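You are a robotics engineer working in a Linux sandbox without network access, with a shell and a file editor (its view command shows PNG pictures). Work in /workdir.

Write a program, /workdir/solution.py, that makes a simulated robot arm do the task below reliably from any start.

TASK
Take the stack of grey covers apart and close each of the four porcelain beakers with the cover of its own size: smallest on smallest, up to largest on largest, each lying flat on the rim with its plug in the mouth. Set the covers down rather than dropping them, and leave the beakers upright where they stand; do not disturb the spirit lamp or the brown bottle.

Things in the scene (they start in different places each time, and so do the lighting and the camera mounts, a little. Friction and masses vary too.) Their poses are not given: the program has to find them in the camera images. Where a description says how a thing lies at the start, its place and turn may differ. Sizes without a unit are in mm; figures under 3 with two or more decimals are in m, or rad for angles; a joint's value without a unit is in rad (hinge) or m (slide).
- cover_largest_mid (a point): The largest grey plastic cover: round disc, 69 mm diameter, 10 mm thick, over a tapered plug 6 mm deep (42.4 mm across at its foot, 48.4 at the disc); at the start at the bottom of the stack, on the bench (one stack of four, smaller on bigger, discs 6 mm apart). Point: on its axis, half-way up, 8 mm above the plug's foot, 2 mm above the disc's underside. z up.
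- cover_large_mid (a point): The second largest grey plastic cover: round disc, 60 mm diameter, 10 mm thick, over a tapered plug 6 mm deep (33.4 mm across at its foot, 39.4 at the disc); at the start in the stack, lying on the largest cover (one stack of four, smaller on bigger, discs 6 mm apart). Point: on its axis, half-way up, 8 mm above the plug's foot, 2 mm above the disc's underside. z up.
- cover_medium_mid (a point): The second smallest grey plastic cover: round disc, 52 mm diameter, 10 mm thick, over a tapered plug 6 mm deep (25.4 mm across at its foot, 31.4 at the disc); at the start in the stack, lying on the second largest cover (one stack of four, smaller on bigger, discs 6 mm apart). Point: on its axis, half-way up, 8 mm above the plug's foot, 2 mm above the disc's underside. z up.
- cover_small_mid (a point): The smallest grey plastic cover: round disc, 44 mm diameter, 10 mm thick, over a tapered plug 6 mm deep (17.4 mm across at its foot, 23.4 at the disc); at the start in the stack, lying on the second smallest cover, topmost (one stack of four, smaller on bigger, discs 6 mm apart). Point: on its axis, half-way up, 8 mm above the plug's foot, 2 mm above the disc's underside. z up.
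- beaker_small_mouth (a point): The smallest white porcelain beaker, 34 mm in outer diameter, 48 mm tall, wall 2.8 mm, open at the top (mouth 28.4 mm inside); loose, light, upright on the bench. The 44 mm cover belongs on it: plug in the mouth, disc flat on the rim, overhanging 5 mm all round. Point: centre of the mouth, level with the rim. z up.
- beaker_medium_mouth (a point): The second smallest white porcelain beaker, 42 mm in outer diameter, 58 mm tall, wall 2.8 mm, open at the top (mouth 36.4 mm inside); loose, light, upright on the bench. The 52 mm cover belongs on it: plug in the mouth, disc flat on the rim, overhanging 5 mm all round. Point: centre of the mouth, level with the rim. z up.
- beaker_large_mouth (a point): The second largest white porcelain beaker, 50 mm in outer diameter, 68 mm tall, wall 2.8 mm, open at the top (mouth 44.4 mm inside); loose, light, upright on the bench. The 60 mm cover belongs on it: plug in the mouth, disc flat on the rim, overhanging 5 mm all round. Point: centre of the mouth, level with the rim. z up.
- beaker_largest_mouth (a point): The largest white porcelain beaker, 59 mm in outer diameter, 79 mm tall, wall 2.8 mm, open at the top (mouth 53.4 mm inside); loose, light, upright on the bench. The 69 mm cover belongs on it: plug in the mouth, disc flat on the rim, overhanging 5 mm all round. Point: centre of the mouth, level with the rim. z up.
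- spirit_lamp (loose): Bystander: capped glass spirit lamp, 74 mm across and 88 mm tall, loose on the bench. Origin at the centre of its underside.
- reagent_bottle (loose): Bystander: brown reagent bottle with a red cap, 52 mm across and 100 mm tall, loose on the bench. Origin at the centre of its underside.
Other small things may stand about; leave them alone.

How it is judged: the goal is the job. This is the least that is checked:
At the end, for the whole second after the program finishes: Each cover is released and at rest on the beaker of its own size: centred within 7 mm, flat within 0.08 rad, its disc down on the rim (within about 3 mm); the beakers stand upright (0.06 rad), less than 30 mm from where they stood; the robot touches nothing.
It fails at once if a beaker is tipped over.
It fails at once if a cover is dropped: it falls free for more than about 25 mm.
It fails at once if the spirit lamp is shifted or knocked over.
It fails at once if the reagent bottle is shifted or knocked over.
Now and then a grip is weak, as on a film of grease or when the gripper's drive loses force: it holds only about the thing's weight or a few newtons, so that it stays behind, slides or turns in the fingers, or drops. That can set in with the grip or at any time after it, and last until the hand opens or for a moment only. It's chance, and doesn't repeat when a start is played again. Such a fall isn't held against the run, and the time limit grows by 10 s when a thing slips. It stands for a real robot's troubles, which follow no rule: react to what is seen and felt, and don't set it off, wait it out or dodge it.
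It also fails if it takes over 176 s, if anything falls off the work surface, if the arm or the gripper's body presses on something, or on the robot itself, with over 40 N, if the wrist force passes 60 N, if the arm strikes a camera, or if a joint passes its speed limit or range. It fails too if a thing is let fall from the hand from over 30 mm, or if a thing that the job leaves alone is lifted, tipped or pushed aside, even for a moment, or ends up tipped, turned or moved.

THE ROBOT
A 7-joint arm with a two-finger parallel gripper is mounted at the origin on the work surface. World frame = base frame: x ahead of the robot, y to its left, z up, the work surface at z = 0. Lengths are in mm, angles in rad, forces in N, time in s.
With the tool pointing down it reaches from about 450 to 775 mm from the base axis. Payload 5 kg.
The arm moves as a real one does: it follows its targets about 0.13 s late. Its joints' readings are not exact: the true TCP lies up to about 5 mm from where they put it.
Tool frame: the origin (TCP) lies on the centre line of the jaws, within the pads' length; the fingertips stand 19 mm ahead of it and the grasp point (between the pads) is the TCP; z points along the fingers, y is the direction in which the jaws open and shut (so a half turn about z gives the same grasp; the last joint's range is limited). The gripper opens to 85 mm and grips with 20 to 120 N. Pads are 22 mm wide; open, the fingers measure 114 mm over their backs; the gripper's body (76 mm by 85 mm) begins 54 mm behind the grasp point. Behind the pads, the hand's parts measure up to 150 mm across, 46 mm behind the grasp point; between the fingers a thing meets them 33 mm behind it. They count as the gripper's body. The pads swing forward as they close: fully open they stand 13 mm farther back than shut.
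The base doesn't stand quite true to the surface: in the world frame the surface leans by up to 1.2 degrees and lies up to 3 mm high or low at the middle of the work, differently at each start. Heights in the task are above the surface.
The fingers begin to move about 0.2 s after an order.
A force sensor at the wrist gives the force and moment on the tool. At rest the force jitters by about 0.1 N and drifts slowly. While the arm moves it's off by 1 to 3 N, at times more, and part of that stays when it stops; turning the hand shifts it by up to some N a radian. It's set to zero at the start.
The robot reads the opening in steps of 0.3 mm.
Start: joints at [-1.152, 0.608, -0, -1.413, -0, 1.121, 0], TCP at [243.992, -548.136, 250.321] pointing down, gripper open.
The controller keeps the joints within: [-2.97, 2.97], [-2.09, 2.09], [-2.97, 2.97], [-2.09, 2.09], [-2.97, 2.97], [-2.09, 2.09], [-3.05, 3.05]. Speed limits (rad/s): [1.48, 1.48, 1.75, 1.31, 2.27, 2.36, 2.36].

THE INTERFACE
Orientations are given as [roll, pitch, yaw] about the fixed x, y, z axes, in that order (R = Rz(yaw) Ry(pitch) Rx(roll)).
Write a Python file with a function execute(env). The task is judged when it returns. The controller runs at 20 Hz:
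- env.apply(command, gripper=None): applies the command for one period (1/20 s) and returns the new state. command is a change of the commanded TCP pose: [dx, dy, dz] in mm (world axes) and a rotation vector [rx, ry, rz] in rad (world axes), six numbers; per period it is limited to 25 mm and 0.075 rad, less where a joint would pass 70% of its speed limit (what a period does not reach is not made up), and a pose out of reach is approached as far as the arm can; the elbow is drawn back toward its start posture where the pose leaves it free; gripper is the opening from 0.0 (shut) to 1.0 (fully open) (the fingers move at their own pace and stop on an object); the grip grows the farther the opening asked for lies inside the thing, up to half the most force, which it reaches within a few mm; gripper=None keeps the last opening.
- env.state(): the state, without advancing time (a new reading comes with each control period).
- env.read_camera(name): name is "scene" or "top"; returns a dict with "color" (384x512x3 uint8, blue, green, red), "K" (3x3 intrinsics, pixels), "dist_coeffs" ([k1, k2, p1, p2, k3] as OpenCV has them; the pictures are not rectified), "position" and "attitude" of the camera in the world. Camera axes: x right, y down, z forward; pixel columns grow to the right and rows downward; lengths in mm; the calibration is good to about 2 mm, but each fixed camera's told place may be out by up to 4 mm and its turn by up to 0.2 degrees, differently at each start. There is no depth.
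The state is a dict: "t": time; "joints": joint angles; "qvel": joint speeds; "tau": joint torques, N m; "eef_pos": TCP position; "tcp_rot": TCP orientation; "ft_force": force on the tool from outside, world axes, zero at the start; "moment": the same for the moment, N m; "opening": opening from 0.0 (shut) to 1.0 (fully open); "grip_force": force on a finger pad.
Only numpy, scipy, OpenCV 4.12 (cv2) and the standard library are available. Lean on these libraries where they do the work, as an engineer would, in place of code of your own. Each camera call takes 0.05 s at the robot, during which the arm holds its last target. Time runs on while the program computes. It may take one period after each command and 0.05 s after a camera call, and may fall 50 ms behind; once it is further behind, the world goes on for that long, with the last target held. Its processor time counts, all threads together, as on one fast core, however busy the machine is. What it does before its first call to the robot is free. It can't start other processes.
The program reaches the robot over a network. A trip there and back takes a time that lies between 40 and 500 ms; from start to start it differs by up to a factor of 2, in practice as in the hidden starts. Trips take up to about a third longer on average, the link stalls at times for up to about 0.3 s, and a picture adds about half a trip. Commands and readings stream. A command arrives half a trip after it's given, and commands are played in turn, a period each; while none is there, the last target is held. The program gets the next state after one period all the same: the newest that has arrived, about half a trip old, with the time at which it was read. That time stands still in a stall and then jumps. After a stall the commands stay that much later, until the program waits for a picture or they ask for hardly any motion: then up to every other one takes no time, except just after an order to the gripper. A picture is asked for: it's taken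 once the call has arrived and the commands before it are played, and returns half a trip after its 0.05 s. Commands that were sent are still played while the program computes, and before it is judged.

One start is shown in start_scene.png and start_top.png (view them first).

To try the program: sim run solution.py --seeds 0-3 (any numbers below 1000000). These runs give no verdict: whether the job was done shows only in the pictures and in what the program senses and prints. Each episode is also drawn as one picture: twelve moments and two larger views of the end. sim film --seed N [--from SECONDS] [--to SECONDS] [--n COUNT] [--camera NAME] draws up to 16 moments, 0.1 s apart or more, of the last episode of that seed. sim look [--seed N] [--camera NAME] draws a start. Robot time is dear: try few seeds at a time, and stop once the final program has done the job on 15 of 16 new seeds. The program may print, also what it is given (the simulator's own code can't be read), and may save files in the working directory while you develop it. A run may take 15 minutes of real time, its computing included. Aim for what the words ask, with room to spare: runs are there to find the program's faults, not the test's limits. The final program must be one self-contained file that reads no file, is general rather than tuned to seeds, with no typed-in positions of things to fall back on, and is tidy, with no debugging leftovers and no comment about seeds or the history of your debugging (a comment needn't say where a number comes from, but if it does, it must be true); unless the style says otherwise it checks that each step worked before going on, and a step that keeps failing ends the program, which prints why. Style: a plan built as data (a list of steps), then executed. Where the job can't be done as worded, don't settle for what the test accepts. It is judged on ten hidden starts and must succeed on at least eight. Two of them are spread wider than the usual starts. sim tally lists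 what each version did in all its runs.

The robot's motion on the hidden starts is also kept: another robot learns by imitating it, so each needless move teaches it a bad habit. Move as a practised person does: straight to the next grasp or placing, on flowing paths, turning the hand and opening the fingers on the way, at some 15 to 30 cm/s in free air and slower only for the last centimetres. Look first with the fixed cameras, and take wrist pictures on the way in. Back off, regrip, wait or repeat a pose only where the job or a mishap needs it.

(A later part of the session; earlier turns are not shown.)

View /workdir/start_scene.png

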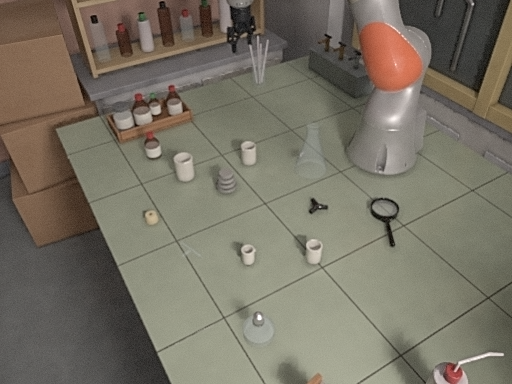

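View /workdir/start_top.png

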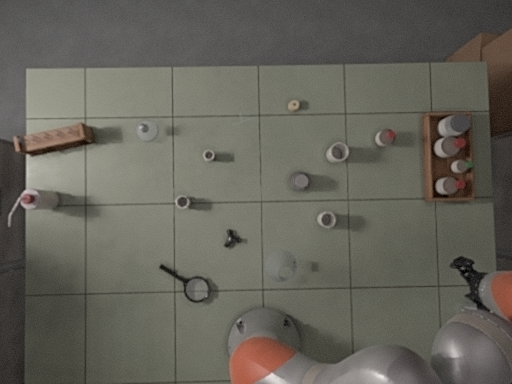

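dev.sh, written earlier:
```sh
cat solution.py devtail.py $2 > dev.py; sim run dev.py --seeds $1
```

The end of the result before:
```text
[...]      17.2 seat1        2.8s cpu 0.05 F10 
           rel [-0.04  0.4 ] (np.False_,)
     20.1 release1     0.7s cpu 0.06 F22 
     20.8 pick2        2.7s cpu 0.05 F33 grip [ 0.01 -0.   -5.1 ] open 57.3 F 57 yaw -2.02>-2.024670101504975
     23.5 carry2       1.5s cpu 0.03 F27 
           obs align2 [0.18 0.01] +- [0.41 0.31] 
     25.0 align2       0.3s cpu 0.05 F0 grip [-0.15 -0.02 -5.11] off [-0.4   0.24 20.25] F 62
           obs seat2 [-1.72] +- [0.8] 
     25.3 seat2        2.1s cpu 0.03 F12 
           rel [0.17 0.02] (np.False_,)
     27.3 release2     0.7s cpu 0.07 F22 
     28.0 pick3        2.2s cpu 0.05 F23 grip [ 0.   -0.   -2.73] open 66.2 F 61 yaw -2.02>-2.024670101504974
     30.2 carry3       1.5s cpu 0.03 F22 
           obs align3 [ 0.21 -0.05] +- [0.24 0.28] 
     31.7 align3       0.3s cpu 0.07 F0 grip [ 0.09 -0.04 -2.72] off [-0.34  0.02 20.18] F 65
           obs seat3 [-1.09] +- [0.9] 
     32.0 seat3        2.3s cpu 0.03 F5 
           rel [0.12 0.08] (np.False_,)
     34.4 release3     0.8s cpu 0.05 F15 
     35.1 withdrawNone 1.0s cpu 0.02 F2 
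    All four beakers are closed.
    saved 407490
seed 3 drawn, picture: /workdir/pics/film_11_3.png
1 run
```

View /workdir/pics/film_11_3.png

```bash
cd /workdir; sh dev.sh 0-2; python3 - <<'E'
import pickle,numpy as np
np.set_printoptions(precision=2,suppress=True,linewidth=200)
R=pickle.load(open('runs/407490.pkl','rb'))
for tag,c,g,s in R['log']:
    if 5.5<s['t']<8.6 or 16.5<s['t']<21: print(tag,round(s['t'],2),c[:3],round(g*85),s['eef_pos'][2].round(2),s['ft_force'].round(1),round(s['opening']*85,1),round(s['grip_force']))
E
```

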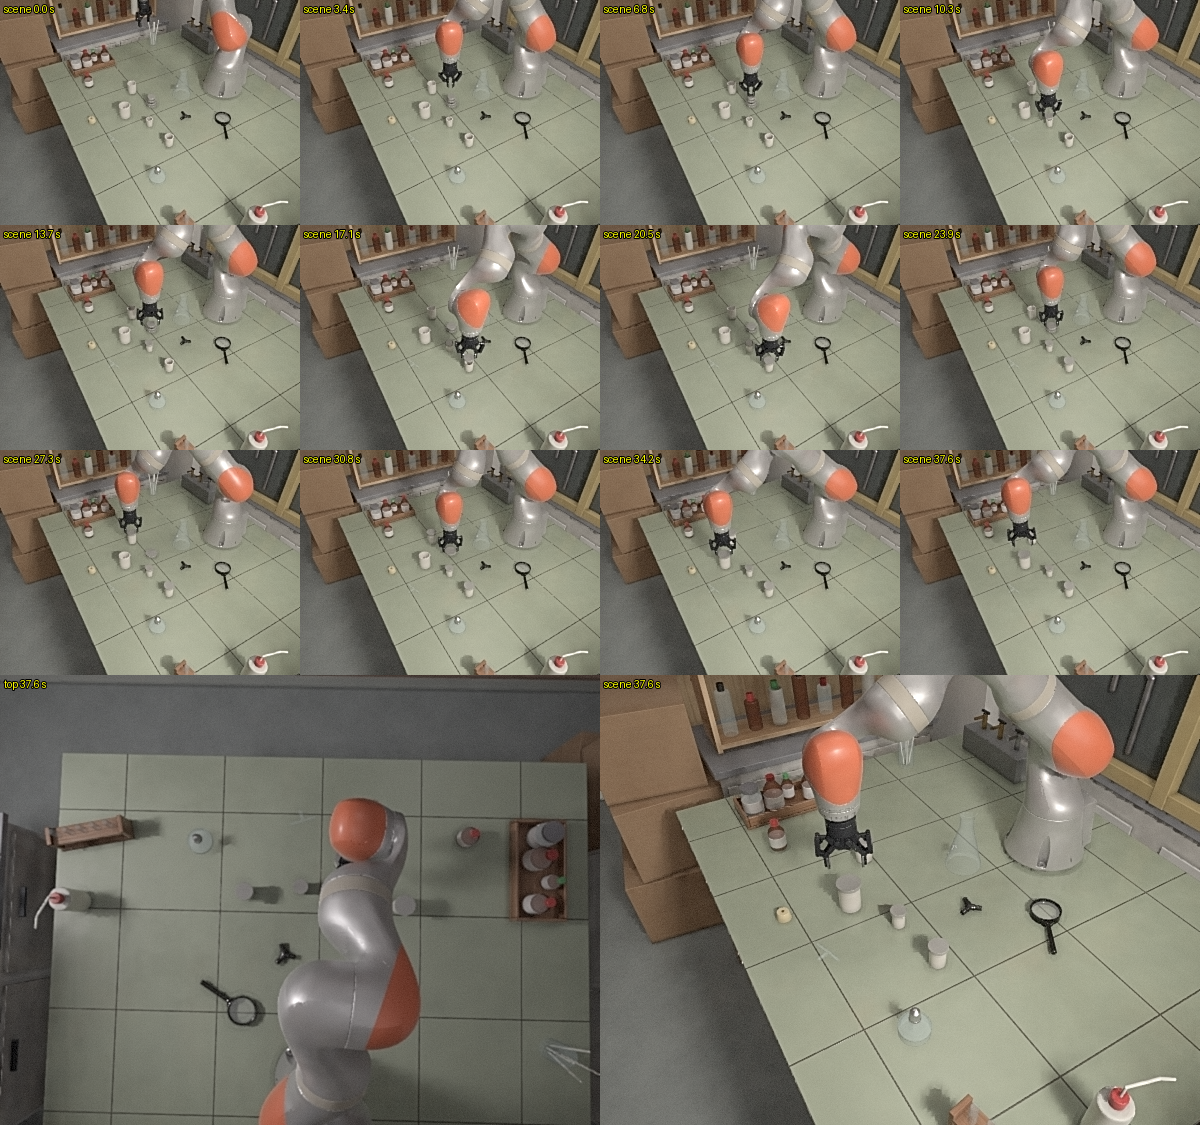

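```text
seed 0: ran (43.78 s, 0.85 s of it while the program computed)
  peaks (forces smoothed over 0.04 s; joint_speed as a share of its limit): {'wrist_N': 29.57, 'joint_speed': 0.57}
  printed:
      0.0 surveyNone   0.4s cpu 0.54 F0 [array([ 588., -292.,   45.]), array([632., 252.,  62.]), array([419., 335.,  74.]), array([412., -80.,  80.])][ 396.08 -316.67   61.82][(array([ 716., -381.]), 36), (array([715., 413.]), 23), (array([362., 107.]), 18), (array([ 345., -823.]), 54), (array([340., 765.]), 35), (array([ 303., -821.]), 52), (array([ 264., -668.]), 20)]
           obs feel_stackNone [-2.88] +- [3.12] 
      0.4 feel_stackNone 4.7s cpu 0.07 F31 
      5.2 pick0        1.0s cpu 0.02 F23 grip [-0.04 -0.   -8.04] open 41.4 F 56 yaw -1.85>-1.8501384978795923
      6.2 carry0       1.6s cpu 0.03 F16 
           obs align0 [ 1.03 -0.02] +- [0.94 0.29] 
      7.7 align0       0.3s cpu 0.04 F0 grip [ 0.14 -0.03 -8.07] off [-3.15  0.74 19.88] F 57
           obs seat0 [-1.68] +- [1.11] 
      8.0 seat0        2.1s cpu 0.04 F5 
           rel [0.08 0.02] (np.False_,)
     10.1 release0     0.7s cpu 0.04 F12 
     10.9 pick1        2.2s cpu 0.04 F24 grip [-0.03 -0.   -6.78] open 49.4 F 58 yaw -2.02>-2.0246714230790253
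     13.1 carry1       3.2s cpu 0.07 F20 
           obs align1 [-1.45 -0.17] +- [0.77 0.68] 
     16.3 align1       0.3s cpu 0.09 F0 grip [-1.57  0.07 -6.77] off [ 2.59 -1.95 20.18] F 60
           obs seat1 [-0.46] +- [1.84] 
     16.6 seat1        2.5s cpu 0.04 F6 
           rel [-0.04  0.04] (np.False_,)
     19.1 release1     0.7s cpu 0.04 F14 
     19.9 pick2        4.0s cpu 0.07 F28 grip [-0.03 -0.   -5.12] open 57.3 F 58 yaw -2.11>-2.1119378856787416
     23.9 carry2       3.5s cpu 0.07 F23 
           obs align2 [-0.35 -1.15] +- [0.42 0.43] 
     27.3 align2       0.5s cpu 0.09 F0 grip [ 1.33  0.04 -4.98] off [-0.79 -2.29 20.63] F 62
           obs seat2 [-0.45] +- [1.04] 
     27.8 seat2        3.2s cpu 0.06 F8 
           rel [0.02 0.13] (np.False_,)
     30.9 release2     0.7s cpu 0.04 F18 
     31.6 pick3        4.2s cpu 0.09 F30 grip [-0.07 -0.   -2.92] open 66.5 F 59 yaw -2.11>-2.1119378856787407
     35.9 carry3       1.8s cpu 0.03 F30 
           obs align3 [ 0.09 -0.35] +- [0.28 0.24] 
     37.6 align3       0.3s cpu 0.06 F0 grip [ 0.24 -0.01 -2.81] off [-0.37 -0.36 20.29] F 65
           obs seat3 [-0.19] +- [0.51] 
     37.9 seat3        2.6s cpu 0.05 F12 
           rel [ 0.21 -0.02] (np.False_,)
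     40.5 release3     0.7s cpu 0.07 F32 
     41.3 withdrawNone 1.1s cpu 0.02 F2 
    All four beakers are closed.
    saved 428689
seed 1: ran (39.37 s, 0.83 s of it while the program computed)
  peaks (forces smoothed over 0.04 s; joint_speed as a share of its limit): {'wrist_N': 17.48, 'joint_speed': 0.6}
  printed:
      0.0 surveyNone   0.4s cpu 0.42 F0 [array([571., 260.,  48.]), array([528., 171.,  58.]), array([ 369., -281.,   70.]), array([501.,  78.,  80.])][715.64 -46.03  62.7 ][(array([712., 453.]), 35), (array([ 670., -399.]), 16), (array([349., 109.]), 15), (array([ 254., -672.]), 20)]
           obs feel_stackNone [-1.26] +- [3.] 
      0.4 feel_stackNone 6.4s cpu 0.10 F12 
      6.7 pick0        0.9s cpu 0.02 F12 grip [ 0.09 -0.   -8.21] open 41.4 F 56 yaw -2.11>-2.111927159114766
      7.7 carry0       2.1s cpu 0.04 F10 
           obs align0 [ 0.22 -0.75] +- [1.23 0.47] 
      9.7 align0       0.3s cpu 0.10 F0 grip [ 1.91  0.   -8.11] off [-1.07 -0.68 21.09] F 57
           obs seat0 [-1.47] +- [1.43] 
     10.0 seat0        2.1s cpu 0.03 F8 
           rel [0.15 0.03] (np.False_,)
     12.0 release0     0.6s cpu 0.06 F16 
     12.7 pick1        2.8s cpu 0.05 F12 grip [ 0.08 -0.   -6.87] open 49.4 F 59 yaw -2.11>-2.111927159114766
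     15.5 carry1       1.9s cpu 0.03 F10 
           obs align1 [0.08 0.05] +- [0.33 0.3 ] 
     17.4 align1       0.3s cpu 0.07 F0 grip [-0.02 -0.01 -6.88] off [-0.1   0.09 20.17] F 60
           obs seat1 [-0.29] +- [0.72] 
     17.6 seat1        2.4s cpu 0.04 F8 
           rel [0.29 0.38] (np.False_,)
     20.1 release1     0.6s cpu 0.06 F17 
     20.7 pick2        2.6s cpu 0.05 F17 grip [ 0.09 -0.   -5.15] open 57.3 F 59 yaw -2.11>-2.111927159114766
     23.3 carry2       2.4s cpu 0.04 F13 
           obs align2 [1.4  0.45] +- [0.52 0.37] 
     25.7 align2       0.2s cpu 0.05 F0 grip [-1.49 -0.1  -5.21] off [-2.35  2.97 20.14] F 62
           obs seat2 [-1.35] +- [1.69] 
     25.9 seat2        2.1s cpu 0.03 F7 
           rel [0.56 0.17] (np.False_,)
     28.1 release2     0.7s cpu 0.04 F18 
     28.7 pick3        3.1s cpu 0.06 F14 grip [ 0.13 -0.   -3.04] open 66.2 F 63 yaw -2.11>-2.111927159114766
     31.8 carry3       1.8s cpu 0.03 F14 
           obs align3 [0.07 0.07] +- [0.22 0.27] 
     33.6 align3       0.2s cpu 0.11 F0 grip [ 0.04 -0.02 -3.06] off [-0.03  0.09 20.24] F 65
           obs seat3 [0.1] +- [0.53] 
     33.8 seat3        2.5s cpu 0.04 F8 
           rel [0.07 0.35] (np.False_,)
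     36.3 release3     0.6s cpu 0.05 F17 
     36.9 withdrawNone 1.0s cpu 0.02 F2 
    All four beakers are closed.
    saved 436143
seed 2: ran (42.6 s, 0.69 s of it while the program computed)
  peaks (forces smoothed over 0.04 s; joint_speed as a share of its limit): {'wrist_N': 31.97, 'joint_speed': 0.47}
  printed:
      0.0 surveyNone   0.4s cpu 0.43 F0 [array([444., -56.,  46.]), array([ 560., -122.,   55.]), array([615., 170.,  71.]), array([ 372., -217.,   73.])][559.73 319.94  69.9 ][(array([710., 407.]), 20), (array([ 711., -365.]), 36), (array([361., 104.]), 18), (array([ 268., -675.]), 22)]
           obs feel_stackNone [-0.24] +- [3.12] 
      0.4 feel_stackNone 7.7s cpu 0.11 F16 
      8.1 pick0        0.9s cpu 0.02 F17 grip [ 0.05 -0.   -7.99] open 41.7 F 52 yaw -2.02>-2.024649750933347
      9.1 carry0       2.3s cpu 0.04 F10 
           obs align0 [0.77 0.43] +- [1.   0.39] 
     11.4 align0       0.3s cpu 0.05 F0 grip [ 0.36 -0.02 -8.07] off [-1.76  1.6  19.75] F 57
           obs seat0 [-1.26] +- [1.38] 
     11.6 seat0        2.1s cpu 0.04 F11 
           rel [-0.32  0.15] (np.False_,)
     13.7 release0     0.7s cpu 0.05 F26 
     14.4 pick1        3.0s cpu 0.06 F14 grip [-0.01  0.   -6.52] open 50.8 F 18 yaw -2.02>-2.024649750933347
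     17.4 carry1       2.5s cpu 0.05 F12 
           obs align1 [0.05 0.  ] +- [0.33 0.33] 
     19.9 align1       0.4s cpu 0.06 F0 grip [-0.   -0.01 -6.53] off [-0.15  0.09 20.35] F 60
           obs seat1 [-1.16] +- [1.16] 
     20.2 seat1        2.2s cpu 0.04 F8 
           rel [-0.23  0.09] (np.False_,)
     22.4 release1     0.7s cpu 0.04 F17 
     23.1 pick2        3.2s cpu 0.06 F19 grip [ 0.15 -0.   -5.21] open 57.3 F 60 yaw -2.02>-2.024649750933347
     26.3 carry2       1.4s cpu 0.03 F15 
           obs align2 [-1.09  0.12] +- [0.43 0.3 ] 
     27.8 align2       0.4s cpu 0.08 F0 grip [-1.36  0.13 -5.26] off [ 1.65 -0.96 20.15] F 62
           obs seat2 [-0.03] +- [0.59] 
     28.1 seat2        2.5s cpu 0.05 F4 
           rel [-0.13  0.25] (np.False_,)
     30.6 release2     1.0s cpu 0.06 F19 
     31.6 pick3        2.1s cpu 0.04 F42 grip [-0.02 -0.   -2.48] open 67.4 F 36 yaw -2.02>-2.024649750933347
     33.8 carry3       3.1s cpu 0.06 F22 
           obs align3 [ 0.03 -0.17] +- [0.28 0.28] 
     36.9 align3       0.3s cpu 0.05 F0 grip [-0.03 -0.01 -2.43] off [-0.21 -0.19 20.41] F 65
           obs seat3 [-0.78] +- [0.89] 
     37.1 seat3        2.4s cpu 0.04 F17 
           rel [-0.1  -0.09] (np.False_,)
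     39.5 release3     0.6s cpu 0.05 F31 
     40.2 withdrawNone 1.0s cpu 0.02 F2 
    All four beakers are closed.
    saved 416709
seed 0 drawn, picture: /workdir/pics/film_14_0.png
seed 1 drawn, picture: /workdir/pics/film_14_1.png
seed 2 drawn, picture: /workdir/pics/film_14_2.png
3 run
feel_stackNone 5.52 [ 0.    0.   -0.15] 16 83.85 [ 0.2 -0.  -0.5] 16.0 0
feel_stackNone 5.56 [ 0.    0.   -0.15] 16 83.72 [ 0.4 -0.2 -0.5] 16.0 0
feel_stackNone 5.61 [ 0.    0.   -0.13] 16 83.57 [ 0.3 -0.3 -0.4] 16.0 0
feel_stackNone 5.67 [ 0.    0.   -0.15] 16 83.4 [ 0.2 -0.4 -0.3] 16.0 0
feel_stackNone 5.72 [ 0.    0.   -0.17] 16 83.25 [ 0.4 -0.2 -0.2] 16.0 0
feel_stackNone 5.77 [ 0.    0.   -0.15] 16 83.09 [ 0.3 -0.2 -0.1] 16.0 0
feel_stackNone 5.8 [ 0.    0.   -0.16] 16 82.99 [ 0.5 -0.4 -0.4] 16.0 0
feel_stackNone 5.86 [ 0.   0.  -0.1] 16 82.83 [ 0.4 -0.4 -0.4] 16.0 0
feel_stackNone 5.92 [ 0.    0.   -0.17] 16 82.64 [ 0.2 -0.3 -0.6] 16.0 0
feel_stackNone 5.97 [ 0.    0.   -0.18] 16 82.49 [ 0.4 -0.1 -0.5] 16.0 0
feel_stackNone 6.02 [ 0.    0.   -0.15] 16 82.33 [ 0.3 -0.1 -0.6] 16.0 0
feel_stackNone 6.08 [ 0.    0.   -0.16] 16 82.16 [ 0.3 -0.3 -0.3] 16.0 0
feel_stackNone 6.12 [ 0.    0.   -0.17] 16 82.05 [ 0.2 -0.2 -0.3] 16.0 0
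feel_stackNone 6.14 [ 0.    0.   -0.12] 16 81.97 [ 0.3 -0.2 -0.5] 16.0 0
feel_stackNone 6.21 [ 0.    0.   -0.07] 16 81.76 [ 0.2 -0.4 -0.2] 16.0 0
feel_stackNone 6.27 [ 0.   0.  -0.2] 16 81.57 [ 0.2  0.  -0.3] 16.0 0
feel_stackNone 6.33 [ 0.   0.  -0.2] 16 81.39 [ 0.2 -0.1 -0.1] 16.0 0
feel_stackNone 6.37 [ 0.    0.   -0.18] 16 81.27 [ 0.2 -0.2 -0.3] 16.0 0
feel_stackNone 6.42 [ 0.    0.   -0.12] 16 81.14 [ 0.4 -0.1  0.1] 16.0 0
feel_stackNone 6.47 [ 0.    0.   -0.13] 16 81.02 [ 0.4 -0.1  0.7] 16.0 0
feel_stackNone 6.52 [ 0.    0.   -0.12] 16 80.88 [-0.1 -0.2  3.7] 16.0 2
feel_stackNone 6.58 [0.   0.   0.86] 16 80.75 [-0.7  0.2  9.7] 16.0 5
feel_stackNone 6.62 [0.  0.  0.6] 70 80.66 [-1.6  0.2 14.6] 16.0 7
feel_stackNone 6.66 [0. 0. 0.] 70 80.63 [-2.2  0.2 17.8] 16.0 9
feel_stackNone 6.71 [0. 0. 0.] 70 80.57 [-2.9 -0.1 21.7] 16.0 11
feel_stackNone 6.77 [0. 0. 0.] 70 80.67 [-1.9  0.4 14.4] 16.0 7
feel_stackNone 6.82 [0. 0. 0.] 70 80.92 [-0.6  0.1  2.9] 16.0 1
feel_stackNone 6.87 [0. 0. 0.] 70 81.15 [-0.2 -0.1  0. ] 16.0 0
feel_stackNone 6.89 [0. 0. 0.] 70 81.24 [ 0.  -0.2 -0.3] 16.0 0
feel_stackNone 6.97 [0. 0. 0.] 70 81.41 [-0.1 -0.1 -0. ] 20.7 0
feel_stackNone 7.03 [0. 0. 0.] 70 81.45 [-0.4 -0.2 -0.2] 29.3 0
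feel_stackNone 7.06 [0. 0. 0.] 70 81.46 [-0.1 -0.3  0. ] 34.3 0
feel_stackNone 7.12 [0. 0. 0.] 70 81.47 [-0.3 -0.2 -0.2] 44.0 0
pick0 7.17 [-0.   -0.   -0.46] 70 81.48 [-0.3 -0.4 -0.2] 51.4 0
pick0 7.22 [-0.03 -0.03 -1.46] 70 81.48 [-0.1 -0.5 -0.4] 57.6 0
pick0 7.27 [-0.07 -0.05 -2.49] 70 81.47 [-0.1 -0.2 -0.2] 64.7 0
pick0 7.32 [-0.07 -0.05 -2.77] 70 81.48 [-0.3 -0.2 -0.1] 69.5 0
pick0 7.32 [-0.04 -0.03 -2.29] 70 81.48 [-0.3 -0.2 -0.1] 69.5 0
pick0 7.42 [-0.01 -0.   -1.53] 70 80.71 [-0.2 -0.1  0.3] 69.8 0
pick0 7.47 [ 0.   0.  -0.8] 70 79.7 [ 0.1 -0.2 -0.4] 69.8 0
pick0 7.52 [ 0.    0.   -0.28] 70 78.43 [ 0.2 -0.4 -0.9] 69.8 0
pick0 7.57 [0. 0. 0.] 40 77.06 [ 0.4 -0.7 -0.2] 69.8 0
pick0 7.62 [0. 0. 0.] 40 75.22 [-0.  -0.4 -0.4] 69.8 0
pick0 7.66 [0. 0. 0.] 40 73.6 [-0.  -0.5 -0.5] 69.8 0
pick0 7.72 [0. 0. 0.] 40 71.49 [-0.1 -0.8 -0.7] 69.8 0
pick0 7.76 [0. 0. 0.] 40 70.76 [-0.3 -0.4 -0.8] 69.8 0
pick0 7.82 [0. 0. 0.] 40 69.97 [ 0.  -0.5 -0.5] 69.8 0
pick0 7.87 [0. 0. 0.] 40 69.66 [ 0.1 -0.5 -0.5] 69.8 0
pick0 7.9 [0. 0. 0.] 40 69.56 [-0.1 -0.4 -0.5] 69.8 0
pick0 7.96 [0. 0. 0.] 40 69.47 [ 0.1 -0.5 -0.8] 66.2 0
pick0 8.03 [0. 0. 0.] 40 69.43 [ 0.1 -0.3 -0.2] 56.8 0
pick0 8.06 [0. 0. 0.] 40 69.42 [ 0.2 -0.4 -0.5] 52.0 0
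pick0 8.12 [0. 0. 0.] 40 69.42 [-2.1 -0.1 22.2] 42.3 37
carry0 8.18 [0.   0.   0.46] 40 69.66 [-3.2  0.2 17.6] 41.1 58
carry0 8.21 [0.   0.   1.46] 40 69.68 [-3.2 -0.1 16.8] 41.1 58
carry0 8.27 [0. 0. 3.] 40 69.69 [-2.9 -0.  16.7] 41.1 58
carry0 8.32 [0.01 0.01 4.56] 40 69.69 [-3.1 -0.  16.5] 41.1 58
carry0 8.37 [0.23 0.34 5.27] 40 69.7 [-3.  -0.  16.4] 41.1 58
carry0 8.41 [0.8  1.2  5.26] 40 69.76 [-2.3 -0.2 11.8] 41.1 57
carry0 8.47 [1.81 2.7  4.66] 40 70.16 [-0.  -0.5 -1.8] 41.1 57
carry0 8.53 [3.06 4.57 4.22] 40 71.7 [ 0.2 -0.3 -2.2] 41.1 57
carry0 8.55 [4.37 6.54 3.74] 40 72.87 [ 0.2 -0.5 -2.1] 41.1 57
carry1 16.54 [ 0.19  0.79 -2.98] 48 116.85 [-0.2 -0.9 -0.4] 49.1 60
carry1 16.59 [ 0.04  0.16 -2.16] 48 117.55 [-0.1  0.1 -0.1] 49.1 60
carry1 16.63 [ 0.    0.01 -1.47] 48 117.74 [-0.8  0.2  0.5] 49.1 60
carry1 16.68 [ 0.    0.   -0.77] 48 117.33 [ 0.7  0.4 -0.2] 49.1 60
carry1 16.74 [ 0.    0.   -0.32] 48 115.9 [ 0.4  0.4 -0.6] 49.1 60
carry1 16.79 [ 0.    0.   -0.01] 48 113.81 [ 0.6  1.9 -0.6] 49.1 60
seat1 17.36 [-0.02  0.02 -0.46] 48 96.84 [ 0.2 -0.1 -0.5] 49.1 60
seat1 17.41 [-0.13  0.12 -1.45] 48 96.82 [ 0.2 -0.1 -0.4] 49.1 60
seat1 17.46 [-0.29  0.28 -2.61] 48 96.81 [ 0.2 -0.1 -0.6] 49.1 60
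seat1 17.51 [-0.32  0.3  -3.  ] 48 96.78 [ 0.2 -0.2 -0.5] 49.1 60
seat1 17.56 [-0.2   0.19 -2.6 ] 48 96.53 [ 0.  -0.1 -0.2] 49.1 60
seat1 17.62 [-0.05  0.04 -1.8 ] 48 95.5 [ 0.2 -0.1  0.3] 49.1 60
seat1 17.65 [-0.    0.   -1.07] 48 94.42 [ 0.4 -0.7 -0.2] 49.1 60
seat1 17.69 [ 0.    0.   -0.48] 48 92.65 [ 0.3 -0.5  0. ] 49.1 60
seat1 17.76 [ 0.    0.   -0.12] 48 89.41 [ 0.7 -0.3 -0.9] 49.1 60
seat1 17.81 [0. 0. 0.] 48 87.23 [-0.1 -0.1 -0.9] 49.1 60
seat1 17.87 [0. 0. 0.] 48 85.32 [-0.3  0.3 -1.5] 49.1 60
seat1 17.9 [0. 0. 0.] 48 84.58 [-0.2 -0.6 -1.3] 49.1 60
seat1 17.96 [ 0.    0.   -0.15] 48 83.8 [ 0.  -0.4 -0.7] 49.1 60
seat1 18.0 [ 0.   0.  -0.3] 48 83.52 [ 0.2 -0.3 -0.8] 49.1 60
seat1 18.06 [ 0.   0.  -0.3] 48 83.34 [-0.1 -0.5 -0.9] 49.1 60
seat1 18.11 [ 0.   0.  -0.3] 48 83.27 [-0.2 -0.7 -0.8] 49.1 60
seat1 18.15 [ 0.   0.  -0.3] 48 83.21 [ 0.2 -0.7 -0.4] 49.1 60
seat1 18.2 [ 0.    0.   -0.17] 48 83.07 [ 0.3 -0.8 -0.5] 49.1 60
seat1 18.23 [ 0.    0.   -0.14] 48 82.94 [ 0.3 -0.7 -0.5] 49.1 60
seat1 18.31 [ 0.    0.   -0.13] 48 82.56 [ 0.5 -0.6 -0.5] 49.1 60
seat1 18.34 [ 0.   0.  -0.3] 48 82.36 [ 0.6 -0.5 -0.4] 49.1 60
seat1 18.4 [ 0.    0.   -0.28] 48 82.06 [ 0.3 -0.8 -0.7] 49.1 60
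seat1 18.45 [ 0.   0.  -0.3] 48 81.86 [ 0.5 -0.7 -0.9] 49.1 60
seat1 18.49 [ 0.    0.   -0.21] 48 81.71 [ 0.5 -1.  -0.7] 49.1 60
seat1 18.56 [ 0.    0.   -0.15] 48 81.48 [ 0.5 -0.7 -0.8] 49.1 60
seat1 18.61 [ 0.    0.   -0.23] 48 81.24 [ 0.4 -0.6 -0.7] 49.1 60
seat1 18.66 [ 0.    0.   -0.23] 48 80.98 [ 0.3 -0.3 -0.9] 49.1 60
seat1 18.72 [ 0.    0.   -0.21] 48 80.68 [ 0.1 -0.4 -0.8] 49.1 60
seat1 18.76 [ 0.    0.   -0.24] 48 80.5 [ 0.2 -0.2 -1. ] 49.1 60
seat1 18.79 [ 0.    0.   -0.14] 48 80.36 [ 0.3 -0.1 -1. ] 49.1 60
seat1 18.87 [ 0.    0.   -0.11] 48 80.04 [ 0.1 -0.2 -0.7] 49.1 60
seat1 18.9 [ 0.    0.   -0.25] 48 79.89 [ 0.3 -0.4 -0.7] 49.1 60
seat1 18.97 [ 0.    0.   -0.12] 48 79.59 [ 0.2 -0.1 -0.7] 49.1 60
seat1 19.02 [ 0.    0.   -0.23] 48 79.4 [ 0.  -0.2 -0.9] 49.1 60
seat1 19.05 [ 0.    0.   -0.16] 48 79.27 [ 0.1 -0.4 -0.9] 49.1 60
seat1 19.12 [ 0.   0.  -0.1] 48 79.05 [ 0.  -0.3 -0.8] 49.1 60
seat1 19.16 [ 0.    0.   -0.18] 48 78.9 [ 0.1 -0.4 -1.1] 49.1 60
seat1 19.21 [ 0.    0.   -0.12] 48 78.72 [ 0.2 -0.4 -0.8] 49.1 60
seat1 19.23 [ 0.    0.   -0.14] 48 78.62 [-0.2 -0.6 -0.8] 49.1 60
seat1 19.3 [ 0.   0.  -0.1] 48 78.39 [-0.  -0.4 -0.5] 49.1 60
seat1 19.33 [ 0.   0.  -0.2] 48 78.29 [-0.1 -0.6 -0.5] 49.1 60
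seat1 19.41 [ 0.    0.   -0.13] 48 78.06 [-0.1 -0.6 -0.5] 49.1 60
seat1 19.47 [ 0.   0.  -0.2] 48 77.9 [ 0.  -0.4 -0.6] 49.1 60
seat1 19.51 [ 0.    0.   -0.19] 48 77.79 [ 0.1 -0.8 -0.7] 49.1 60
seat1 19.56 [ 0.    0.   -0.11] 48 77.65 [ 0.2 -0.6 -0.6] 49.1 60
seat1 19.61 [ 0.    0.   -0.14] 48 77.5 [-0.1 -0.6 -0.6] 49.1 60
seat1 19.66 [ 0.    0.   -0.15] 48 77.34 [-0.  -0.7 -0.5] 49.1 60
seat1 19.69 [ 0.    0.   -0.17] 48 77.23 [ 0.3 -0.6 -0.5] 49.1 60
seat1 19.75 [ 0.    0.   -0.11] 48 77.03 [ 0.1 -0.4 -0.5] 49.1 60
seat1 19.81 [ 0.   0.  -0.2] 48 76.85 [ 0.2 -0.6 -0.5] 49.1 60
seat1 19.86 [ 0.    0.   -0.18] 48 76.71 [ 0.3 -0.4 -0.6] 49.1 60
seat1 19.92 [ 0.    0.   -0.14] 48 76.55 [ 0.1 -0.3 -0.4] 49.1 60
seat1 19.96 [ 0.    0.   -0.17] 48 76.44 [ 0.1 -0.6  2.5] 49.1 60
seat1 20.01 [ 0.    0.   -0.11] 48 76.37 [ 0.  -0.7  5.7] 49.1 60
seat1 20.06 [0.   0.   0.93] 48 76.3 [-0.8 -1.   9.8] 49.1 60
release1 20.12 [0. 0. 0.] 64 76.24 [-2.1 -1.5 14.6] 49.1 61
release1 20.16 [0. 0. 0.] 64 76.2 [-2.8 -1.8 18.1] 49.1 61
release1 20.21 [0. 0. 0.] 64 76.17 [-3.6 -2.  21.1] 49.1 61
release1 20.25 [0. 0. 0.] 64 76.24 [-2.4 -1.8 14.2] 49.1 61
release1 20.32 [0. 0. 0.] 64 76.38 [-0.8 -1.1  5. ] 49.1 60
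release1 20.36 [0. 0. 0.] 64 76.41 [-0.6 -0.8  3.3] 49.1 60
release1 20.42 [0. 0. 0.] 64 76.42 [-0.4 -0.8  2.2] 49.1 60
release1 20.44 [0. 0. 0.] 64 76.4 [-0.5 -0.3 -0.4] 51.4 0
release1 20.51 [0. 0. 0.] 64 76.36 [-0.3 -0.2  0. ] 60.9 0
pick2 20.88 [0.   0.   0.46] 64 76.37 [-0.1 -0.  -0.5] 63.9 0
pick2 20.92 [0.   0.   1.46] 64 76.37 [-0.2 -0.1 -0.3] 63.9 0
pick2 20.96 [0. 0. 3.] 64 76.37 [-0.2 -0.2 -0.3] 63.9 0
```

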